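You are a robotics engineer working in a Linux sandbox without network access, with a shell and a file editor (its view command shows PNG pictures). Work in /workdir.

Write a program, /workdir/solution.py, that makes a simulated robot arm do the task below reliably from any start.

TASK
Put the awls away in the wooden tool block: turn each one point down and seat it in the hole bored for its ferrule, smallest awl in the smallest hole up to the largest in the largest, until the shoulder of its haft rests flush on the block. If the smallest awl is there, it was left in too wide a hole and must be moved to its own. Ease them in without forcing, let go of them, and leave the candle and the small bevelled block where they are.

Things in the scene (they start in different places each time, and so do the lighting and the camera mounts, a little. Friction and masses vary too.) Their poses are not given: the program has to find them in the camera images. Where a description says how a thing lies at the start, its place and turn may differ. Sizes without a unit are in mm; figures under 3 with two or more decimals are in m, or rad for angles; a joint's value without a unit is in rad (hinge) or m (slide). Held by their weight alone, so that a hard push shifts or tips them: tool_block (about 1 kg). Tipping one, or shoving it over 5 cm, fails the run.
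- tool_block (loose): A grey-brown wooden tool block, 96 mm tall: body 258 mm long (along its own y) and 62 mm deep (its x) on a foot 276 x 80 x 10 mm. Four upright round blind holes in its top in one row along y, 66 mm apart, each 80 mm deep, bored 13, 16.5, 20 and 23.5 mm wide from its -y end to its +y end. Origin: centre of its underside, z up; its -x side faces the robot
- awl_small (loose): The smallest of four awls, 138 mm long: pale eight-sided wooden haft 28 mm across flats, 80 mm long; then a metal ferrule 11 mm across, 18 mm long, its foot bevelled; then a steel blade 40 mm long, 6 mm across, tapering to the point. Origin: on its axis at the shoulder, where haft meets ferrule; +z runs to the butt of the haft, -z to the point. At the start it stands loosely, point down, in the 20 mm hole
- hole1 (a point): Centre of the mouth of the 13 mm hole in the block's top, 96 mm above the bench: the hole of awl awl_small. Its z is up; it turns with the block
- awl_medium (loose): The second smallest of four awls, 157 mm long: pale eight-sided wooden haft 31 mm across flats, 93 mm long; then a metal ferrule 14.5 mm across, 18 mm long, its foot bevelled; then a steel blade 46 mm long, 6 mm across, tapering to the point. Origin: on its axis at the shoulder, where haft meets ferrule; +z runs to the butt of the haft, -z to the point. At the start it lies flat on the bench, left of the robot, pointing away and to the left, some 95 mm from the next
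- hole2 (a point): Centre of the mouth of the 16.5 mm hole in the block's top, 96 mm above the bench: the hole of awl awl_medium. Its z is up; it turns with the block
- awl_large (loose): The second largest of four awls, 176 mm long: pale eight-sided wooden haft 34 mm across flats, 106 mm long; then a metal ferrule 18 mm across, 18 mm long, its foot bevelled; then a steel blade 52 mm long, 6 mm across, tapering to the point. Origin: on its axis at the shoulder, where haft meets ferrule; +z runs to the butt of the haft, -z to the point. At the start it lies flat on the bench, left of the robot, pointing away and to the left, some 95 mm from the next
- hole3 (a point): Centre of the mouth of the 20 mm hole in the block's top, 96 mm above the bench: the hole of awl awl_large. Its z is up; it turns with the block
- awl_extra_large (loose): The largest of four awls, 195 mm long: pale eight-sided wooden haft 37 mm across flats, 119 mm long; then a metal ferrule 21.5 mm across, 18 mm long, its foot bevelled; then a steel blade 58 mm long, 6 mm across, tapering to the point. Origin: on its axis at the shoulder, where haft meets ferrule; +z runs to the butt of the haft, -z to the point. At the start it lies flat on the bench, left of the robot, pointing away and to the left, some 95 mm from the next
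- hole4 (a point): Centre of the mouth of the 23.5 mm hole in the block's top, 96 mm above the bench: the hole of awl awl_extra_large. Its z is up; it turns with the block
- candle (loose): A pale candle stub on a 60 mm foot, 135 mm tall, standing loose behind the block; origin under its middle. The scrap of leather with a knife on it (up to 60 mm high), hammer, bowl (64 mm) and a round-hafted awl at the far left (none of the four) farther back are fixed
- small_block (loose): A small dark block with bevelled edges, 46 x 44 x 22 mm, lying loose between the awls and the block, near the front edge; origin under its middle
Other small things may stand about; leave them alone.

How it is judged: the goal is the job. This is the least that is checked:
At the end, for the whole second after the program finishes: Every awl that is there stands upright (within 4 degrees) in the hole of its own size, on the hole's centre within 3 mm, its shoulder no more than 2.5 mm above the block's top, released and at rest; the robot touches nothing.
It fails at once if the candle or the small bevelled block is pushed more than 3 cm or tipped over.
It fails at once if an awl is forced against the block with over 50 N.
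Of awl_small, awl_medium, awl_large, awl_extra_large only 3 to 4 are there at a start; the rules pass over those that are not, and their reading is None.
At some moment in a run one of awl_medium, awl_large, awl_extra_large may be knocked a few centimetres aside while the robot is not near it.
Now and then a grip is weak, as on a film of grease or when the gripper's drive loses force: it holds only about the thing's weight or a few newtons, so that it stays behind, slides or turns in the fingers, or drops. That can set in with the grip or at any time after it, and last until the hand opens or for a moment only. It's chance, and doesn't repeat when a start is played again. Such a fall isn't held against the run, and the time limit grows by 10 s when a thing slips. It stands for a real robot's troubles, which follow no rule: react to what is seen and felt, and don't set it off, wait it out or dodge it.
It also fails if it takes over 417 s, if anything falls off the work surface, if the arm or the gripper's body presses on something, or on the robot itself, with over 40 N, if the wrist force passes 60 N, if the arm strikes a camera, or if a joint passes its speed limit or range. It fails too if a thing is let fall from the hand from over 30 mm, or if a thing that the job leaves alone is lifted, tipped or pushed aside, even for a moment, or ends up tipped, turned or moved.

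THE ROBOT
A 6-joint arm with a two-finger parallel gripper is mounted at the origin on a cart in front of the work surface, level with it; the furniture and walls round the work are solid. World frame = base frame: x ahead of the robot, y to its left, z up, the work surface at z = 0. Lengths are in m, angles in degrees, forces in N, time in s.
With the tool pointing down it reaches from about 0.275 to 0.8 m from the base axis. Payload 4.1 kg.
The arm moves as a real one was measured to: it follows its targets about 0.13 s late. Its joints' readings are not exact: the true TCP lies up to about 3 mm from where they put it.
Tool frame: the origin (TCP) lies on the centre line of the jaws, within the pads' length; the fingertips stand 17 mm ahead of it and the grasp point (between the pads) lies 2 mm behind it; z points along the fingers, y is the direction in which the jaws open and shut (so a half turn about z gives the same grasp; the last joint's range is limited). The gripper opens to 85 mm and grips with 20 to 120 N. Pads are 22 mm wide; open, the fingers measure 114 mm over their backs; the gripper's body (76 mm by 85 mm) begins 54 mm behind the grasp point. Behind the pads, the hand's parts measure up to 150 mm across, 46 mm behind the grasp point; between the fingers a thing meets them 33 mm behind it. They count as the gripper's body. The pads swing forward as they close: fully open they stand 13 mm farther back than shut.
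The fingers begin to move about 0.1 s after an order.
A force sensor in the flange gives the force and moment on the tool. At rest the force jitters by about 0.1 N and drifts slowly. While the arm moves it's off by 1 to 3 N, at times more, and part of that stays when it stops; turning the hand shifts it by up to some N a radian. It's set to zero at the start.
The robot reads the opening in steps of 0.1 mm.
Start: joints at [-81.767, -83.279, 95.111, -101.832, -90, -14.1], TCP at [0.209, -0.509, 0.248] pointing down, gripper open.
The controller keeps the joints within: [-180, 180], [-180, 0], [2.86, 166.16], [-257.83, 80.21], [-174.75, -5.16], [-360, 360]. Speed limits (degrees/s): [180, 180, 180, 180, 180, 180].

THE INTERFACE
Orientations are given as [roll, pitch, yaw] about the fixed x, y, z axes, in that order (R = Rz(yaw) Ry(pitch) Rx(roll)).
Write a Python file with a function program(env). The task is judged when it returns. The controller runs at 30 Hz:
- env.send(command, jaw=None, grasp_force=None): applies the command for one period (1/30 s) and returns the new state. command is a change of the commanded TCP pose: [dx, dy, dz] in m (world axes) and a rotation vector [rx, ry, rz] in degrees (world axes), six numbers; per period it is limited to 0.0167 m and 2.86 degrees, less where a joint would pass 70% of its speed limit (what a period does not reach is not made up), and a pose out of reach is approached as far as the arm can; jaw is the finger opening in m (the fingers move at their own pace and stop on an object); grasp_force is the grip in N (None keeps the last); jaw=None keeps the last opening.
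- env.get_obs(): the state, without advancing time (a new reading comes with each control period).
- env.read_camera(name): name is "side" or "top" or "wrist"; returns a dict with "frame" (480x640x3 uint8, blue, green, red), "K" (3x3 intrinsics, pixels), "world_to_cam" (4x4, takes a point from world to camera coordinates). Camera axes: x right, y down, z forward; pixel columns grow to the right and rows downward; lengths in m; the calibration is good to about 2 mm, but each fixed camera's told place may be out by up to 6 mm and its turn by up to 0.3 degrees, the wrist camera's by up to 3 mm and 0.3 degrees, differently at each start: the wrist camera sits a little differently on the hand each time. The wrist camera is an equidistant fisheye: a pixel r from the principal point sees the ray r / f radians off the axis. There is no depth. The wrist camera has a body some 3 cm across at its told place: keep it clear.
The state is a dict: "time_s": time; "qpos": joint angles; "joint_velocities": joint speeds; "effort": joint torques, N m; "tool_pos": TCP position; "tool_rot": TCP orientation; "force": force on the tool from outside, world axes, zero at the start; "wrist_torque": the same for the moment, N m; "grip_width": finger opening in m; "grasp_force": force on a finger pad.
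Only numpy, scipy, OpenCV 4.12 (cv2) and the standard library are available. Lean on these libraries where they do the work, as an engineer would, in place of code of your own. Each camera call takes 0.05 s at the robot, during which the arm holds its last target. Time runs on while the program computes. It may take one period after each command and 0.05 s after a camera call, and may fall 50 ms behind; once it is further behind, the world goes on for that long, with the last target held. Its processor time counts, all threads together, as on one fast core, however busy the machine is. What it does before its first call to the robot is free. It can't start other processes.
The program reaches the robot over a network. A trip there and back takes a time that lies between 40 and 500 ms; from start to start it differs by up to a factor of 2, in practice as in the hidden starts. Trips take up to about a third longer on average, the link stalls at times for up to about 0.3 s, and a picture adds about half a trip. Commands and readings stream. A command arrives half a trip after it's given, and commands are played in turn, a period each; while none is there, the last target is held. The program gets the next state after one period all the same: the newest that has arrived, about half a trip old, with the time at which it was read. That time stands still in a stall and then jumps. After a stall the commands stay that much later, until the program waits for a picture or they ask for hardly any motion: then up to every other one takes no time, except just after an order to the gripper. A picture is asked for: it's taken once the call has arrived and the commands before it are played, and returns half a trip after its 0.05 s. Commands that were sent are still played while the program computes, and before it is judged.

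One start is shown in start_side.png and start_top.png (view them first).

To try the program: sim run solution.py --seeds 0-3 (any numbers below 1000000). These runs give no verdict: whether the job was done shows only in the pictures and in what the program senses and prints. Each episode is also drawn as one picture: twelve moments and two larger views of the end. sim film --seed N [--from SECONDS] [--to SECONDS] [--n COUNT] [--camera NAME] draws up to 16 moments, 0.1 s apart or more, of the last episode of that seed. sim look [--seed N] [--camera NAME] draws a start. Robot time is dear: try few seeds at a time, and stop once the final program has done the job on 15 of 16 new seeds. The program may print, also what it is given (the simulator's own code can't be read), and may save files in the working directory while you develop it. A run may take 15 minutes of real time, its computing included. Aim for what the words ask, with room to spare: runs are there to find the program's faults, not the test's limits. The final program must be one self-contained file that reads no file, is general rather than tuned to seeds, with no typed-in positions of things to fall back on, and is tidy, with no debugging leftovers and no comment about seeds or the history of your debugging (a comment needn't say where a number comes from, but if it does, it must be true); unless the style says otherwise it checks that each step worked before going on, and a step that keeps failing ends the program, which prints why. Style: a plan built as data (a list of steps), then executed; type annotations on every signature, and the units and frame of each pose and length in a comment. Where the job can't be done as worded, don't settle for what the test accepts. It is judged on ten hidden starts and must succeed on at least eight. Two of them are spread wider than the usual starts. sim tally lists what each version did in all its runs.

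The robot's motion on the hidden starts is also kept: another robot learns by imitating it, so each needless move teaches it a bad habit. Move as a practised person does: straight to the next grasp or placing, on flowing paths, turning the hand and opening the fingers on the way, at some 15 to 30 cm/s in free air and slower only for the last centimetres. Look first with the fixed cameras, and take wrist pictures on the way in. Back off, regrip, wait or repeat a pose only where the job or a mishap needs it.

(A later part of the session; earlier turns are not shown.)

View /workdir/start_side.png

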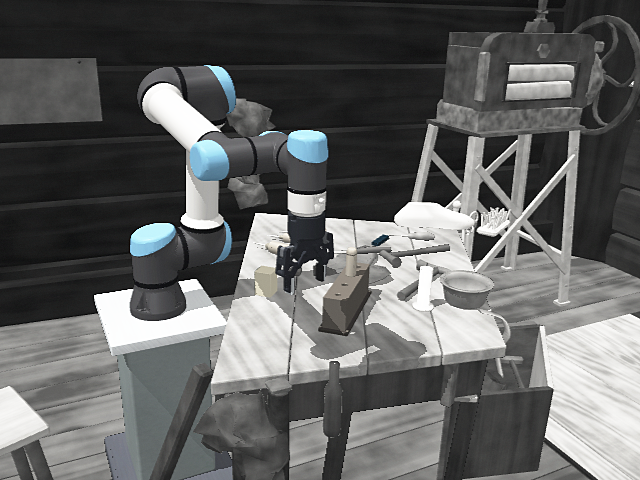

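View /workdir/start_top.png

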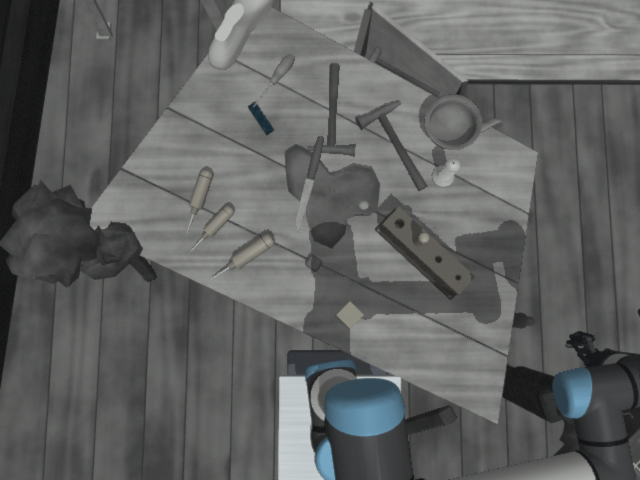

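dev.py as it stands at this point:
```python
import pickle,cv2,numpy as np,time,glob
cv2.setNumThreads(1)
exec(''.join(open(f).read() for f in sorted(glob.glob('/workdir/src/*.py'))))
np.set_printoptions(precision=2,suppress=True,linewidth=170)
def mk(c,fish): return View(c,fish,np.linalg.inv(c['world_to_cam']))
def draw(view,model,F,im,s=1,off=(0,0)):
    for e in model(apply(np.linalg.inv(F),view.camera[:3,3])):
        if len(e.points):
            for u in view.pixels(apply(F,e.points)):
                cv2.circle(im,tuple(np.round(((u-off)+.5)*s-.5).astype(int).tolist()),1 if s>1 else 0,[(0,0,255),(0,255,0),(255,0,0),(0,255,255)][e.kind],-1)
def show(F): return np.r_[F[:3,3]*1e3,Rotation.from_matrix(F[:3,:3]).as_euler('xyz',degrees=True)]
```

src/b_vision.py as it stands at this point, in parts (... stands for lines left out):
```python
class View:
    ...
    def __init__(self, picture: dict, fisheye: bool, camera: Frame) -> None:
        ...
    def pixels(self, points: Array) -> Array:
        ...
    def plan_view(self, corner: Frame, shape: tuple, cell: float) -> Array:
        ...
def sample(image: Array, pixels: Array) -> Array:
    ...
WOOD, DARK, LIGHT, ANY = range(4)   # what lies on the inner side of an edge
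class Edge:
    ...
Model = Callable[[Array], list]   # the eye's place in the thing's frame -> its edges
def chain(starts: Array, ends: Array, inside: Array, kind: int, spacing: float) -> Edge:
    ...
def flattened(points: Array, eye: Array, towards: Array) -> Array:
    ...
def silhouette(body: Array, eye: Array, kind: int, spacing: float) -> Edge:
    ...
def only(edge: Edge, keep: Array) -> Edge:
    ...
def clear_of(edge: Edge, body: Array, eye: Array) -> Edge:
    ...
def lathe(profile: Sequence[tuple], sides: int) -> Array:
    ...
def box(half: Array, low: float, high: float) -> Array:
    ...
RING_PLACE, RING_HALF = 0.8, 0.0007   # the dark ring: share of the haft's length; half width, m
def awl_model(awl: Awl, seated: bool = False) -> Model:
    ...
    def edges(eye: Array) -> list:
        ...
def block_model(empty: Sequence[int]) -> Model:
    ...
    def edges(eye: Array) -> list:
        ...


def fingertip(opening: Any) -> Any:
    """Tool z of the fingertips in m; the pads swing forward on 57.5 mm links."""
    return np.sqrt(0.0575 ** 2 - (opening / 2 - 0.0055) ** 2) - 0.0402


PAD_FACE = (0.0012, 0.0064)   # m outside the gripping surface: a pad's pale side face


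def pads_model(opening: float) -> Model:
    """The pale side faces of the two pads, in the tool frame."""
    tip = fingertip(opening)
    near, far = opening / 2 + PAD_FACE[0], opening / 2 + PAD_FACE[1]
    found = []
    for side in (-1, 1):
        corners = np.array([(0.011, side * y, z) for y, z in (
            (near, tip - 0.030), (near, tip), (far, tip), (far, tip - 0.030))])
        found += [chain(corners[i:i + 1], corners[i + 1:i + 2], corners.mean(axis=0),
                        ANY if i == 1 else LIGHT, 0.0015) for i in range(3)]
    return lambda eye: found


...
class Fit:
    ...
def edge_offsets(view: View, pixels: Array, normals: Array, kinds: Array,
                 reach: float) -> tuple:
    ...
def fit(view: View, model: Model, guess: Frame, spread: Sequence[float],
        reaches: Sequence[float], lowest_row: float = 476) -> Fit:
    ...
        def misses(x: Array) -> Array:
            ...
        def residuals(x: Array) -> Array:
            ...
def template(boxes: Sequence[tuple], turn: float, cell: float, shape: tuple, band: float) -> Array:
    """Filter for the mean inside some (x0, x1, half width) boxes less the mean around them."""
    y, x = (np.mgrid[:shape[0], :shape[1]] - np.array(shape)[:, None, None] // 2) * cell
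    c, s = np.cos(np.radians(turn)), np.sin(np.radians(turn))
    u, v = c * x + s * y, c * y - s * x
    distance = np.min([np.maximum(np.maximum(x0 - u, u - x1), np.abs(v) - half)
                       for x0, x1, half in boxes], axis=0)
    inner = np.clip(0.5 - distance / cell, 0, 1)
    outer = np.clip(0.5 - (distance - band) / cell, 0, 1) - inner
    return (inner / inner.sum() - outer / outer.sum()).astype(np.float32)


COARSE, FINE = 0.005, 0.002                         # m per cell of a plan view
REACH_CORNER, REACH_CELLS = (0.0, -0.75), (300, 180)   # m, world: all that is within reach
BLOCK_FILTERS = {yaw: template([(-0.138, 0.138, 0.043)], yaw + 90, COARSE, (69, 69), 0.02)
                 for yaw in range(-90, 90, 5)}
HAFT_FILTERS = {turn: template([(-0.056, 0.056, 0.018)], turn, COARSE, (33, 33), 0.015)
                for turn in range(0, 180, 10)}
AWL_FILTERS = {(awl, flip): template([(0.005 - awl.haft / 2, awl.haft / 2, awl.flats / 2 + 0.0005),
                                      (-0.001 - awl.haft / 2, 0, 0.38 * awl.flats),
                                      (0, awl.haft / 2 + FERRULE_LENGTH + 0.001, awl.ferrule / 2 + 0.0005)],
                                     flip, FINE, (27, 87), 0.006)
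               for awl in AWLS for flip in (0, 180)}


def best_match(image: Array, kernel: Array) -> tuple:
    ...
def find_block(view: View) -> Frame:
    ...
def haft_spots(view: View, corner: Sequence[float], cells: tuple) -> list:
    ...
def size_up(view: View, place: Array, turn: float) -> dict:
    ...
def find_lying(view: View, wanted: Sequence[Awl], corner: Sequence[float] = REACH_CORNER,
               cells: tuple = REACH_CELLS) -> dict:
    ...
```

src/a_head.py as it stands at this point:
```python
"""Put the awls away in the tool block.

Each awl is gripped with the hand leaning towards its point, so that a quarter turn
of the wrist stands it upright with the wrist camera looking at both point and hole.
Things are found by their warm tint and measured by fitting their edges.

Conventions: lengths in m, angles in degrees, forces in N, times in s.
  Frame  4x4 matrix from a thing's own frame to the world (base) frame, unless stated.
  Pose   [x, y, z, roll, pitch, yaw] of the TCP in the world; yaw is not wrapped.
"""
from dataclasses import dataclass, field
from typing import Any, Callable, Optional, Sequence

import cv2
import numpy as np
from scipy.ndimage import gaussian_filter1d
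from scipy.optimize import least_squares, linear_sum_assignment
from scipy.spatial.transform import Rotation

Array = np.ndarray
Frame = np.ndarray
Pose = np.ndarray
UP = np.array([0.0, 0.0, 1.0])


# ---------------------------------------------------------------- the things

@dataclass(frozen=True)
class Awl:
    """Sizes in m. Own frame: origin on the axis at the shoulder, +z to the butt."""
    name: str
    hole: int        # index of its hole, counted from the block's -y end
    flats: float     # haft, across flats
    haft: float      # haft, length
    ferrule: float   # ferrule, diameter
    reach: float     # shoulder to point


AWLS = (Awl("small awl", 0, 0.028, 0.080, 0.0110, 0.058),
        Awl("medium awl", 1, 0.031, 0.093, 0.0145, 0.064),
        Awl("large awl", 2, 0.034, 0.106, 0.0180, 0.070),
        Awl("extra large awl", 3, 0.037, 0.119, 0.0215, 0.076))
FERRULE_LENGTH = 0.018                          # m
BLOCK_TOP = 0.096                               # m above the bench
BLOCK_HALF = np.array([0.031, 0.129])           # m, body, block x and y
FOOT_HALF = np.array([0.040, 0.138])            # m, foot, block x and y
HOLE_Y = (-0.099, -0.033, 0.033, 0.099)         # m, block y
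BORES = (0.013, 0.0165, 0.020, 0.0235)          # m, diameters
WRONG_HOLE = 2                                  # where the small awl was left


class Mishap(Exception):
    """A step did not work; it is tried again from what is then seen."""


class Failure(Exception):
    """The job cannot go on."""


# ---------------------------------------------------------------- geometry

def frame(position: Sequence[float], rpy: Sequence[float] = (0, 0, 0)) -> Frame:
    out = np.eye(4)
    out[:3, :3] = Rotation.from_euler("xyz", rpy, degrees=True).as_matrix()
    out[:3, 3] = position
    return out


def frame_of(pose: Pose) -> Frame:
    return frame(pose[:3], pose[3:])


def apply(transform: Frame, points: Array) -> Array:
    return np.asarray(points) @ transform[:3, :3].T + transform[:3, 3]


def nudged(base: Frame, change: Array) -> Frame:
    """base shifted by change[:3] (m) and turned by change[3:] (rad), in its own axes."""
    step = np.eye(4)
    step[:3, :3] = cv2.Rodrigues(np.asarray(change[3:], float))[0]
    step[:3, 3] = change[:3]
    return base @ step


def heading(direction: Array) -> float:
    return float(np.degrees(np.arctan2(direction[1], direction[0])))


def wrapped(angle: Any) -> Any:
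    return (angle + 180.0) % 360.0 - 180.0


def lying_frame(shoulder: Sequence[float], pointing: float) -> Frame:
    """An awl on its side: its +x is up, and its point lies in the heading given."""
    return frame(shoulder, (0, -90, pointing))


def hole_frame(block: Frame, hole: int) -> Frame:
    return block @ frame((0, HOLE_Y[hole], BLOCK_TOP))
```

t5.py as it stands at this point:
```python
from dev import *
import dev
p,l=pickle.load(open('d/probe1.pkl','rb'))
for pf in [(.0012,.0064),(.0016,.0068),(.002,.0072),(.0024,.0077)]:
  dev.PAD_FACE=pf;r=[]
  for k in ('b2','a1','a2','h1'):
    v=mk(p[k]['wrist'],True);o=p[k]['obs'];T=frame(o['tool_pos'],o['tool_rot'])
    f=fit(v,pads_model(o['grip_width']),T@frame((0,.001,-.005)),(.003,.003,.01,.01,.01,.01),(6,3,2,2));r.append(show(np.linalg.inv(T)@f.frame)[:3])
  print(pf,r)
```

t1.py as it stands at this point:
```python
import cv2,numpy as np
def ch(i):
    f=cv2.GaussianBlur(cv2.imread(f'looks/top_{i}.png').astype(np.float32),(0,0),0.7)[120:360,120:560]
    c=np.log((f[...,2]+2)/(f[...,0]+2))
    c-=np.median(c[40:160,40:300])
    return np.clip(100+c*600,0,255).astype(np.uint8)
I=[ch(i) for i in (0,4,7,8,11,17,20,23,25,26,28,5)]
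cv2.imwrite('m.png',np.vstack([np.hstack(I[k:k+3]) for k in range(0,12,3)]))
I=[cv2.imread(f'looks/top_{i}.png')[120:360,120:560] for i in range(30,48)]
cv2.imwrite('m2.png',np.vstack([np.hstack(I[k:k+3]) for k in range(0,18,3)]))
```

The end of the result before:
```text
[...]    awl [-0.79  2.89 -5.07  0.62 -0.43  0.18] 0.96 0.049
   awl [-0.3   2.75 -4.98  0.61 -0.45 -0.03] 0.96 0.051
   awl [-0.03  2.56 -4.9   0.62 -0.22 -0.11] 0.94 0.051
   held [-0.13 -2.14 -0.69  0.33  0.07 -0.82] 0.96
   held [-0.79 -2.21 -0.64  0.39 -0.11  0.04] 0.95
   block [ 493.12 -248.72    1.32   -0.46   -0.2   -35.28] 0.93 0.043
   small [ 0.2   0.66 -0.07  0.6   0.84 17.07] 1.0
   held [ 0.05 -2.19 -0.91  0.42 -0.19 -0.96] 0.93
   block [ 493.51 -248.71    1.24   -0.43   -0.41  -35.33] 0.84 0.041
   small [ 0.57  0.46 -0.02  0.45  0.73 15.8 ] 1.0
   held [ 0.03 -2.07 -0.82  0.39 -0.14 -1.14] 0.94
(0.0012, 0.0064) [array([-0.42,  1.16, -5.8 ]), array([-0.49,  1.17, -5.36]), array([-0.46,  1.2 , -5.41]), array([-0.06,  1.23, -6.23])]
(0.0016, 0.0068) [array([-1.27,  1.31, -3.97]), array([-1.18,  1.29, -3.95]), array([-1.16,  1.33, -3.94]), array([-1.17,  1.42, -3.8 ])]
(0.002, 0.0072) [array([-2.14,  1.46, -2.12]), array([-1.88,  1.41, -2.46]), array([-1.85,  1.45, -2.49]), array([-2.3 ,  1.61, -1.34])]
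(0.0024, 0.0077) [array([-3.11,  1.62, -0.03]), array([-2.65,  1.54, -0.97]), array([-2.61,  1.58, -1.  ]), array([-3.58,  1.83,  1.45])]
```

```bash
cd /workdir; sed -i 's/PAD_FACE = (0.0012, 0.0064)/PAD_FACE = (0.0016, 0.0068)/; s/(-0.001 - awl.haft \/ 2, 0, 0.38/(-0.002 - awl.haft \/ 2, 0, 0.38/; s/(0.005 - awl.haft \/ 2, awl.haft \/ 2, awl/(0.004 - awl.haft \/ 2, awl.haft \/ 2 + 0.001, awl/; s/FERRULE_LENGTH + 0.001, awl.ferrule/FERRULE_LENGTH + 0.002, awl.ferrule/' src/b_vision.py
cat > probe.py <<'E'
import numpy as np, pickle, time
def program(env):
    out={'top':env.read_camera('top')}
    for w in (.07,.04):
        for i in range(25): env.send(np.zeros(6),w)
        out[w]=(env.read_camera('wrist'),env.get_obs())
    pickle.dump(out,open(f'd/pad_{time.time_ns()}.pkl','wb'))
E
sim run probe.py --seeds 1-8 | tail -1
cat > t5.py <<'E'
from dev import *
for fn in sorted(glob.glob('d/pad_*')):
  d=pickle.load(open(fn,'rb'));r=[]
  for w in (.07,.04):
    c,o=d[w];v=mk(c,True);T=frame(o['tool_pos'],o['tool_rot'])
    f=fit(v,pads_model(o['grip_width']),T@frame((0,0,-.002)),(.003,.003,.005,.01,.01,.01),(12,8,4,2,2));r+=[show(np.linalg.inv(T)@f.frame)[:3],round(f.support,2)]
  print(show(np.linalg.inv(T)@v.camera),c['K'][[0,0,1],[0,2,2]],*r)
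E
python3 t5.py
```

```text
8 run
[  72.71   -9.63 -125.19  -16.46    0.     90.04] [412.68 316.66 243.68] [ 0.58  0.44 -4.3 ] 0.85 [ 0.55  0.46 -4.58] 0.91
[  72.71   -9.63 -125.19  -16.46   -0.     90.04] [412.68 316.66 243.68] [-0.76 -1.7  -3.92] 0.9 [-0.85 -1.72 -3.68] 0.95
[  72.72   -9.63 -125.18  -16.46    0.     90.04] [412.68 316.66 243.68] [-1.9   0.65 -2.43] 0.85 [-1.94  0.7  -0.24] 0.75
[  72.71   -9.64 -125.19  -16.46    0.     90.04] [412.68 316.66 243.68] [ 1.    0.35 -1.04] 0.83 [ 0.93  0.34 -0.86] 0.85
[  72.71   -9.63 -125.18  -16.47   -0.     90.04] [412.68 316.66 243.68] [ 0.35  1.25 -5.24] 0.84 [ 0.31  1.24 -5.28] 0.83
[  72.71   -9.63 -125.19  -16.46    0.     90.04] [412.68 316.66 243.68] [ 2.42  0.99 -1.61] 0.84 [ 2.33  1.06 -1.44] 0.85
[  72.71   -9.63 -125.19  -16.46    0.     90.04] [412.68 316.66 243.68] [ 0.39 -0.53 -3.95] 0.84 [ 0.34 -0.55 -4.  ] 0.88
[  72.72   -9.62 -125.19  -16.46    0.     90.04] [412.68 316.66 243.68] [-0.38 -0.82 -3.47] 0.88 [-0.44 -0.76 -3.2 ] 0.86
```

```bash
cd /workdir; python3 - <<'E'
s=open('src/b_vision.py').read()
s=s.replace("    tip = fingertip(opening)\n","    tip = fingertip(opening) - 0.0032\n").replace("ANY if i == 1 else LIGHT, 0.0015) for","ANY if i == 1 else LIGHT, 0.0007 if i == 1 else 0.002) for")
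open('src/b_vision.py','w').write(s)
s=open('src/a_head.py').read().replace("from scipy.ndimage","from scipy.interpolate import BSpline\nfrom scipy.ndimage");open('src/a_head.py','w').write(s)
E
cat > src/c_plan.py <<'E'

# ---------------------------------------------------------------- reach and clearance

def joint_angles(poses: Array) -> Array:
    """Joints 1 to 5 (n, 5) in degrees for poses (n, 6), elbow up; NaN where out of reach."""
    shoulder, upper, fore, offset, wrist, tool = 0.1625, 0.425, 0.3922, 0.1333, 0.0997, 0.2559  # m
    pointing = Rotation.from_euler("xyz", poses[:, 3:], degrees=True).apply(UP)
    centre = poses[:, :3] - tool * pointing
    with np.errstate(invalid="ignore"):
        q1 = np.arctan2(centre[:, 1], centre[:, 0]) - np.arcsin(offset / np.hypot(*centre[:, :2].T))
        out = np.c_[np.cos(q1), np.sin(q1)]
        q5 = -np.arccos(out[:, 0] * pointing[:, 1] - out[:, 1] * pointing[:, 0])
        lean = np.arctan2(np.sum(out * pointing[:, :2], axis=1), -pointing[:, 2])
        r = np.sum(out * centre[:, :2], axis=1) - wrist * np.cos(lean)
        h = centre[:, 2] - shoulder - wrist * np.sin(lean)
        q3 = np.arccos((r ** 2 + h ** 2 - upper ** 2 - fore ** 2) / (2 * upper * fore))
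        q2 = -np.arctan2(h, r) - np.arctan2(fore * np.sin(q3), upper + fore * np.cos(q3))
    return np.degrees(np.c_[q1, q2, q3, -np.pi / 2 - lean - q2 - q3, q5])


def strain(poses: Array) -> float:
    """How far (degrees) the worst of some poses folds or stretches the arm past what is easy."""
    poses = np.atleast_2d(poses)
    q = joint_angles(poses)
    if np.isnan(q).any():
        return 100.0
    low, high = np.array([-150, -150, 25, -235, -150]), np.array([150, -15, 151, 50, -30])
    centre = poses[:, :3] - 0.2559 * Rotation.from_euler("xyz", poses[:, 3:], degrees=True).apply(UP)
    over_base = 200 * (0.22 - np.hypot(*centre[:, :2].T).min())
    return float(max(0.0, (low - q).max(), (q - high).max(), over_base))


def hand_points(opening: float) -> Array:
    """Points (n, 3) on the fingers, linkage, body and camera, in m in the tool frame."""
    half, tip = opening / 2, fingertip(opening)
    rows = [(0.011, half + y, tip - back) for y in (0, 0.007) for back in (0, 0.01, 0.02, 0.03)]
    rows += [(0.008, half + 0.0145, tip - back) for back in (0.012, 0.022, 0.032)]
    rows += [(0.0195, half + 0.0145, tip - 0.042), (0.008, half + 0.026, tip - 0.044),
             (0.008, half + 0.0325, tip - 0.052), (0.008, half / 2 + 0.048, -0.06), (0.012, 0.069, -0.085)]
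    rows += [(0.038, y, z) for y in (0, 0.02, 0.0425) for z in (-0.056, -0.08, -0.11, -0.15)]
    points = [(i * x, j * y, z) for x, y, z in rows for i in (-1, 0, 1) for j in (-1, 1)]
    return np.vstack([points, box(np.full(2, 0.018), -0.018, 0.018) + (0.073, -0.01, -0.125)])


def awl_points(awl: Awl) -> Array:
    """Points (n, 3) on an awl, in m in its own frame."""
    return lathe([(z, awl.flats / 2) for z in np.linspace(0, awl.haft, 4)]
                 + [(z, 0.003) for z in np.linspace(-awl.reach, -FERRULE_LENGTH, 3)], 4)


@dataclass
class Scene:
    """What is known of the bench; all frames and points in the world, in m."""
    block: Frame
    awls: dict = field(default_factory=dict)     # awl -> frame, for those not in the hand
    holes: dict = field(default_factory=dict)    # awl -> the hole it stands in
    bumps: list = field(default_factory=list)    # where a fingertip has met something unseen

    def empty_holes(self) -> list:
        return [hole for hole in range(len(BORES)) if hole not in self.holes.values()]

    def clearance(self, points: Array, ignore: Optional[Awl] = None) -> float:
        """Least distance (m) from world points to the block, the awls and the bumps."""
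        def outside(*excess: Array) -> Array:
            stack = np.array(excess)
            return np.linalg.norm(np.maximum(stack, 0), axis=0) + np.minimum(stack.max(axis=0), 0)

        x, y, z = np.abs(apply(np.linalg.inv(self.block), points)).T
        gaps = [outside(x - BLOCK_HALF[0], y - BLOCK_HALF[1], z - BLOCK_TOP),
                outside(x - FOOT_HALF[0], y - FOOT_HALF[1], z - 0.010)]
        gaps += [np.linalg.norm(points - bump, axis=1) - 0.008 for bump in self.bumps]
        for awl, place in self.awls.items():
            if awl != ignore:
                x, y, z = apply(np.linalg.inv(place), points).T
                r = np.hypot(x, y)
                gaps += [outside(r - 0.52 * awl.flats, -z, z - awl.haft + 0.002),
                         outside(r - awl.ferrule / 2, z, -z - FERRULE_LENGTH),
                         outside(r - 0.003, z, -z - awl.reach)]
        return float(np.min(gaps))


# ---------------------------------------------------------------- choosing grasps

LEAN = 35.0          # degrees the hand leans towards the point of a lying awl
LOWEST_GRIP = 0.054  # m above the shoulder: any lower and the hand would not clear the candle


@dataclass
class Grasp:
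    pose: Pose
    opening: float   # m, on the way in
    width: float     # m, of what the pads close on
    room: float      # m, the narrowest gap the fingers pass through
    direct: bool     # the awl can go to its hole in this grip
    cost: float


def backed(pose: Pose, distance: float) -> Pose:
    """The pose drawn back along the fingers by a distance in m."""
    return np.r_[pose[:3] - distance * frame_of(pose)[:3, 2], pose[3:]]


def shifted(pose: Pose, offset: Array) -> Pose:
    """The pose moved by a world offset in m."""
    return np.r_[pose[:3] + offset, pose[3:]]


def grasp_lying(scene: Scene, awl: Awl) -> Grasp:
    """The best grasp of a lying awl: leaning, mid-haft, with room for the fingers."""
    place = scene.awls[awl]
    best: Optional[Grasp] = None
    wish = max(0.5 * awl.haft, LOWEST_GRIP)
    stations = sorted(np.arange(wish - 0.048, awl.haft - 0.012, 0.006), key=lambda s: abs(s - wish))
    for lean in (LEAN, 28.0, 0.0, -30.0):
        for station in (*stations, -0.014):
            direct = lean > 20 and station >= LOWEST_GRIP - 0.013
            base = 0.04 * abs(lean - LEAN) ** 0.7 + 25 * abs(station - wish) + (0 if direct else 5)
            base += 1.5 * (station < LOWEST_GRIP - 0.001)
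            if best is not None and base > best.cost:
                continue
            width = awl.flats if station > 0 else awl.ferrule
            tilt = np.radians(abs(lean))
            # The lowest corner of the pads stays 4.5 mm above what the awl lies on.
            lift = 0.0045 + fingertip(width) * np.cos(tilt) + 0.011 * np.sin(tilt) - awl.flats / 2
            pose = np.r_[apply(place, UP * station) + UP * lift, 180, -lean, heading(-place[:3, 2])]
            base += strain(np.array([pose, backed(pose, 0.09)]))
            for margin in (0.008, 0.005, 0.0025):
                opening = width + 2 * margin
                room = min(margin, scene.clearance(apply(frame_of(pose), hand_points(opening)), awl))
                cost = base + 150 * max(0.0, 0.008 - room) + 1500 * max(0.0, 0.002 - room)
                if best is None or cost < best.cost:
                    best = Grasp(pose, opening, width, room, direct, cost)
    return best


def upright_hand(hole: Frame, turn: float, pitch: float, height: float) -> Pose:
    """Hand over a hole, from the robot's side turned by turn, with the camera underneath."""
    return np.r_[hole[:3, 3] + UP * height, 180, pitch, heading(-hole[:3, 0]) + turn]


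def behind(pose: Pose, back: float, up: float) -> Pose:
    """The pose moved back (level, towards the wrist) and up, both in m."""
    yaw = np.radians(pose[5])
    return shifted(pose, np.array([back * np.cos(yaw), back * np.sin(yaw), up]))


def hole_cost(scene: Scene, awl: Awl, pose: Pose, turn: float) -> float:
    """How awkward it is to work at a hole from a pose."""
    room = scene.clearance(apply(frame_of(pose), hand_points(awl.flats + 0.014)), awl)
    reach = strain(np.array([pose, behind(pose, 0.035, 0.05), behind(pose, 0.06, awl.reach + 0.06)]))
    return 0.02 * abs(turn) + 0.5 * reach + 400 * max(0.0, 0.008 - room) + 20 * (room < 0.002)


def grasp_standing(scene: Scene, awl: Awl, on_flats: bool) -> Grasp:
    """The best grasp of an awl standing in a hole, square to two flats if these are known."""
    place, hole = scene.awls[awl], hole_frame(scene.block, scene.holes[awl])
    spin = heading(place[:3, 0]) - heading(hole[:3, 0])
    turns = spin % 45 + np.array([-90, -45, 0, 45]) if on_flats else np.arange(-40, 41, 10)
    options = []
    for turn in turns:
        for pitch in (45.0, 90 - LEAN):
            if pitch > 45 or awl.haft - LOWEST_GRIP < 0.03:
                pose = upright_hand(hole, turn, pitch, 0)
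                pose[:3] = apply(place, UP * LOWEST_GRIP)
                there = np.r_[pose[:3] - hole[:3, 3] + hole_frame(scene.block, awl.hole)[:3, 3], pose[3:]]
                cost = hole_cost(scene, awl, pose, turn) + hole_cost(scene, awl, there, 0) / 2 + pitch / 100
                options.append(Grasp(pose, awl.flats + 0.018, awl.flats, 0.009, True, cost))
    return min(options, key=lambda grasp: grasp.cost)


def seating_pose(hand: Pose, held: Frame, hole: Frame) -> Pose:
    """The pose nearest in turn to hand that stands the awl (held: in the tool frame) in a hole."""
    turned = Rotation.from_euler("xyz", hand[3:], degrees=True)
    turned = Rotation.align_vectors(UP, turned.apply(held[:3, 2]))[0] * turned
    angles = hand[3:] + wrapped(turned.as_euler("xyz", degrees=True) - hand[3:])
    return np.r_[hole[:3, 3] - turned.apply(held[:3, 3]), angles]


def choose_seating(scene: Scene, awl: Awl, held: Frame, yaw: float) -> Optional[Pose]:
    """The easiest pose in which to seat the held awl, if any; yaw is the hand's now."""
    hole = hole_frame(scene.block, awl.hole)
    pitch = np.degrees(np.arctan2(-held[0, 2], -held[2, 2]))
    if not 15 < pitch < 68:
        return None
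    options = []
    for turn in range(-60, 61, 10):
        pose = seating_pose(upright_hand(hole, turn, pitch, 0), held, hole)
        options.append((hole_cost(scene, awl, pose, turn) + 0.005 * abs(wrapped(pose[5] - yaw)), turn, pose))
    cost, _, pose = min(options)
    return pose if cost < 12 else None

E
(for s in $(seq 48 139); do f=$(sim look --seed $s --camera top | awk '{print $2}'); mv $f looks/top_$s.png; done)
cat > t6.py <<'E'
from dev import *
p,l=pickle.load(open('d/probe1.pkl','rb'))
for k in ('b1','a1','h1'):
    o=p[k]['obs'];print(joint_angles(np.r_[o['tool_pos'],o['tool_rot']][None]),o['qpos'])
c=dict(pickle.load(open('d/p0.pkl','rb'))['top']);out=[]
for i in range(140):
    c['frame']=cv2.imread(f'looks/top_{i}.png');v=mk(c,False)
    B=find_block(v);L=find_lying(v,AWLS[1:]);sc=Scene(B,dict(L));A=AWLS[0];sc.awls[A]=hole_frame(B,2);sc.holes[A]=2;n=len(L)
    g=grasp_standing(sc,A,False);txt=f'{i} n={n} small c={g.cost:.1f} t={wrapped(g.pose[5]-show(B)[5]-180):.0f} ';sc.awls[A]=hole_frame(B,0);sc.holes[A]=0;bad=g.cost>3
    t=time.process_time()
    while L:
        gs={a:grasp_lying(sc,a) for a in L};a=min(gs,key=lambda a:gs[a].cost+.8*a.hole);g=gs[a];H=np.linalg.inv(frame_of(g.pose))@sc.awls.pop(a);L.pop(a)
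        P=choose_seating(sc,a,H,g.pose[5]);sc.awls[a]=hole_frame(B,a.hole);sc.holes[a]=a.hole
        txt+=f'| {a.hole}: room {g.room*1e3:.1f} s={np.linalg.inv(H)[2,3]*1e3:.0f} l={-g.pose[4]:.0f} '+('REGRASP' if not g.direct else 'NONE' if P is None else f't={wrapped(P[5]-show(B)[5]-180):.0f} q3={joint_angles(P[None])[0,2]:.0f} ')
        bad|=g.room<.0045 or not g.direct or P is None or joint_angles(P[None])[0,2]>151
    if bad or n<2 or i<3:print(txt,round(time.process_time()-t,2))
    out.append(cv2.putText(c['frame'][150:350,150:550].copy(),f'{i}:{n}',(5,20),0,.6,(0,255,255),2))
cv2.imwrite('m.png',np.vstack([np.hstack(out[k:k+5]) for k in range(48,93,5)]))
cv2.imwrite('m2.png',np.vstack([np.hstack(out[k:k+5]) for k in range(93,138,5)]))
E
python3 t6.py
```

View /workdir/m.png

View /workdir/m2.png

```text
[[ -39.01 -101.14  144.31 -188.12  -87.12]] [ -39.17 -101.18  144.46 -188.22  -86.99  177.89]
[[  5.76 -59.32  83.07 -81.93 -74.57]] [  5.69 -59.32  83.06 -81.91 -74.6  203.16]
[[ -26.37  -96.6   133.1  -181.12  -97.47]] [ -26.48  -96.63  133.24 -181.23  -97.38  185.2 ]
0 n=2 small c=0.5 t=0 | 2: room 8.0 s=54 l=35 t=0 q3=141 | 3: room 8.0 s=59 l=35 t=0 q3=136  0.03
1 n=2 small c=0.5 t=0 | 2: room 8.0 s=54 l=35 t=-30 q3=147 | 3: room 8.0 s=60 l=35 t=-20 q3=147  0.03
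2 n=3 small c=0.5 t=0 | 1: room 8.0 s=54 l=35 t=0 q3=131 | 2: room 8.0 s=54 l=35 t=0 q3=128 | 3: room 8.0 s=41 l=28 t=0 q3=125  0.24
3 n=3 small c=0.5 t=0 | 1: room 8.0 s=54 l=35 t=0 q3=138 | 2: room 4.2 s=54 l=35 t=0 q3=135 | 3: room 8.0 s=60 l=35 t=0 q3=130  0.15
88 n=3 small c=0.5 t=0 | 2: room 8.0 s=54 l=35 t=-20 q3=149 | 1: room 3.2 s=54 l=28 t=10 q3=156 | 3: room 8.0 s=60 l=35 t=-10 q3=148  0.11
106 n=3 small c=1.1 t=-30 | 2: room 8.0 s=54 l=35 t=-30 q3=147 | 3: room 8.0 s=60 l=35 t=-10 q3=149 | 1: room 8.0 s=54 l=35 t=-0 q3=162  0.11
110 n=3 small c=0.5 t=0 | 1: room 2.2 s=54 l=35 t=0 q3=143 | 2: room 8.0 s=54 l=35 t=-0 q3=142 | 3: room 8.0 s=59 l=35 t=0 q3=139  0.06
121 n=3 small c=0.9 t=-20 | 1: room 8.0 s=54 l=35 t=-20 q3=151 | 3: room 8.0 s=59 l=35 t=-0 q3=146 | 2: room 8.0 s=54 l=35 t=0 q3=153  0.08
122 n=3 small c=0.5 t=0 | 1: room 8.0 s=54 l=35 t=10 q3=151 | 3: room 8.0 s=59 l=35 t=-20 q3=149 | 2: room 8.0 s=54 l=35 t=0 q3=155  0.09
126 n=3 small c=0.5 t=0 | 2: room 8.0 s=54 l=35 t=0 q3=139 | 1: room 2.5 s=54 l=35 t=0 q3=141 | 3: room 8.0 s=59 l=35 t=0 q3=134  0.08
```

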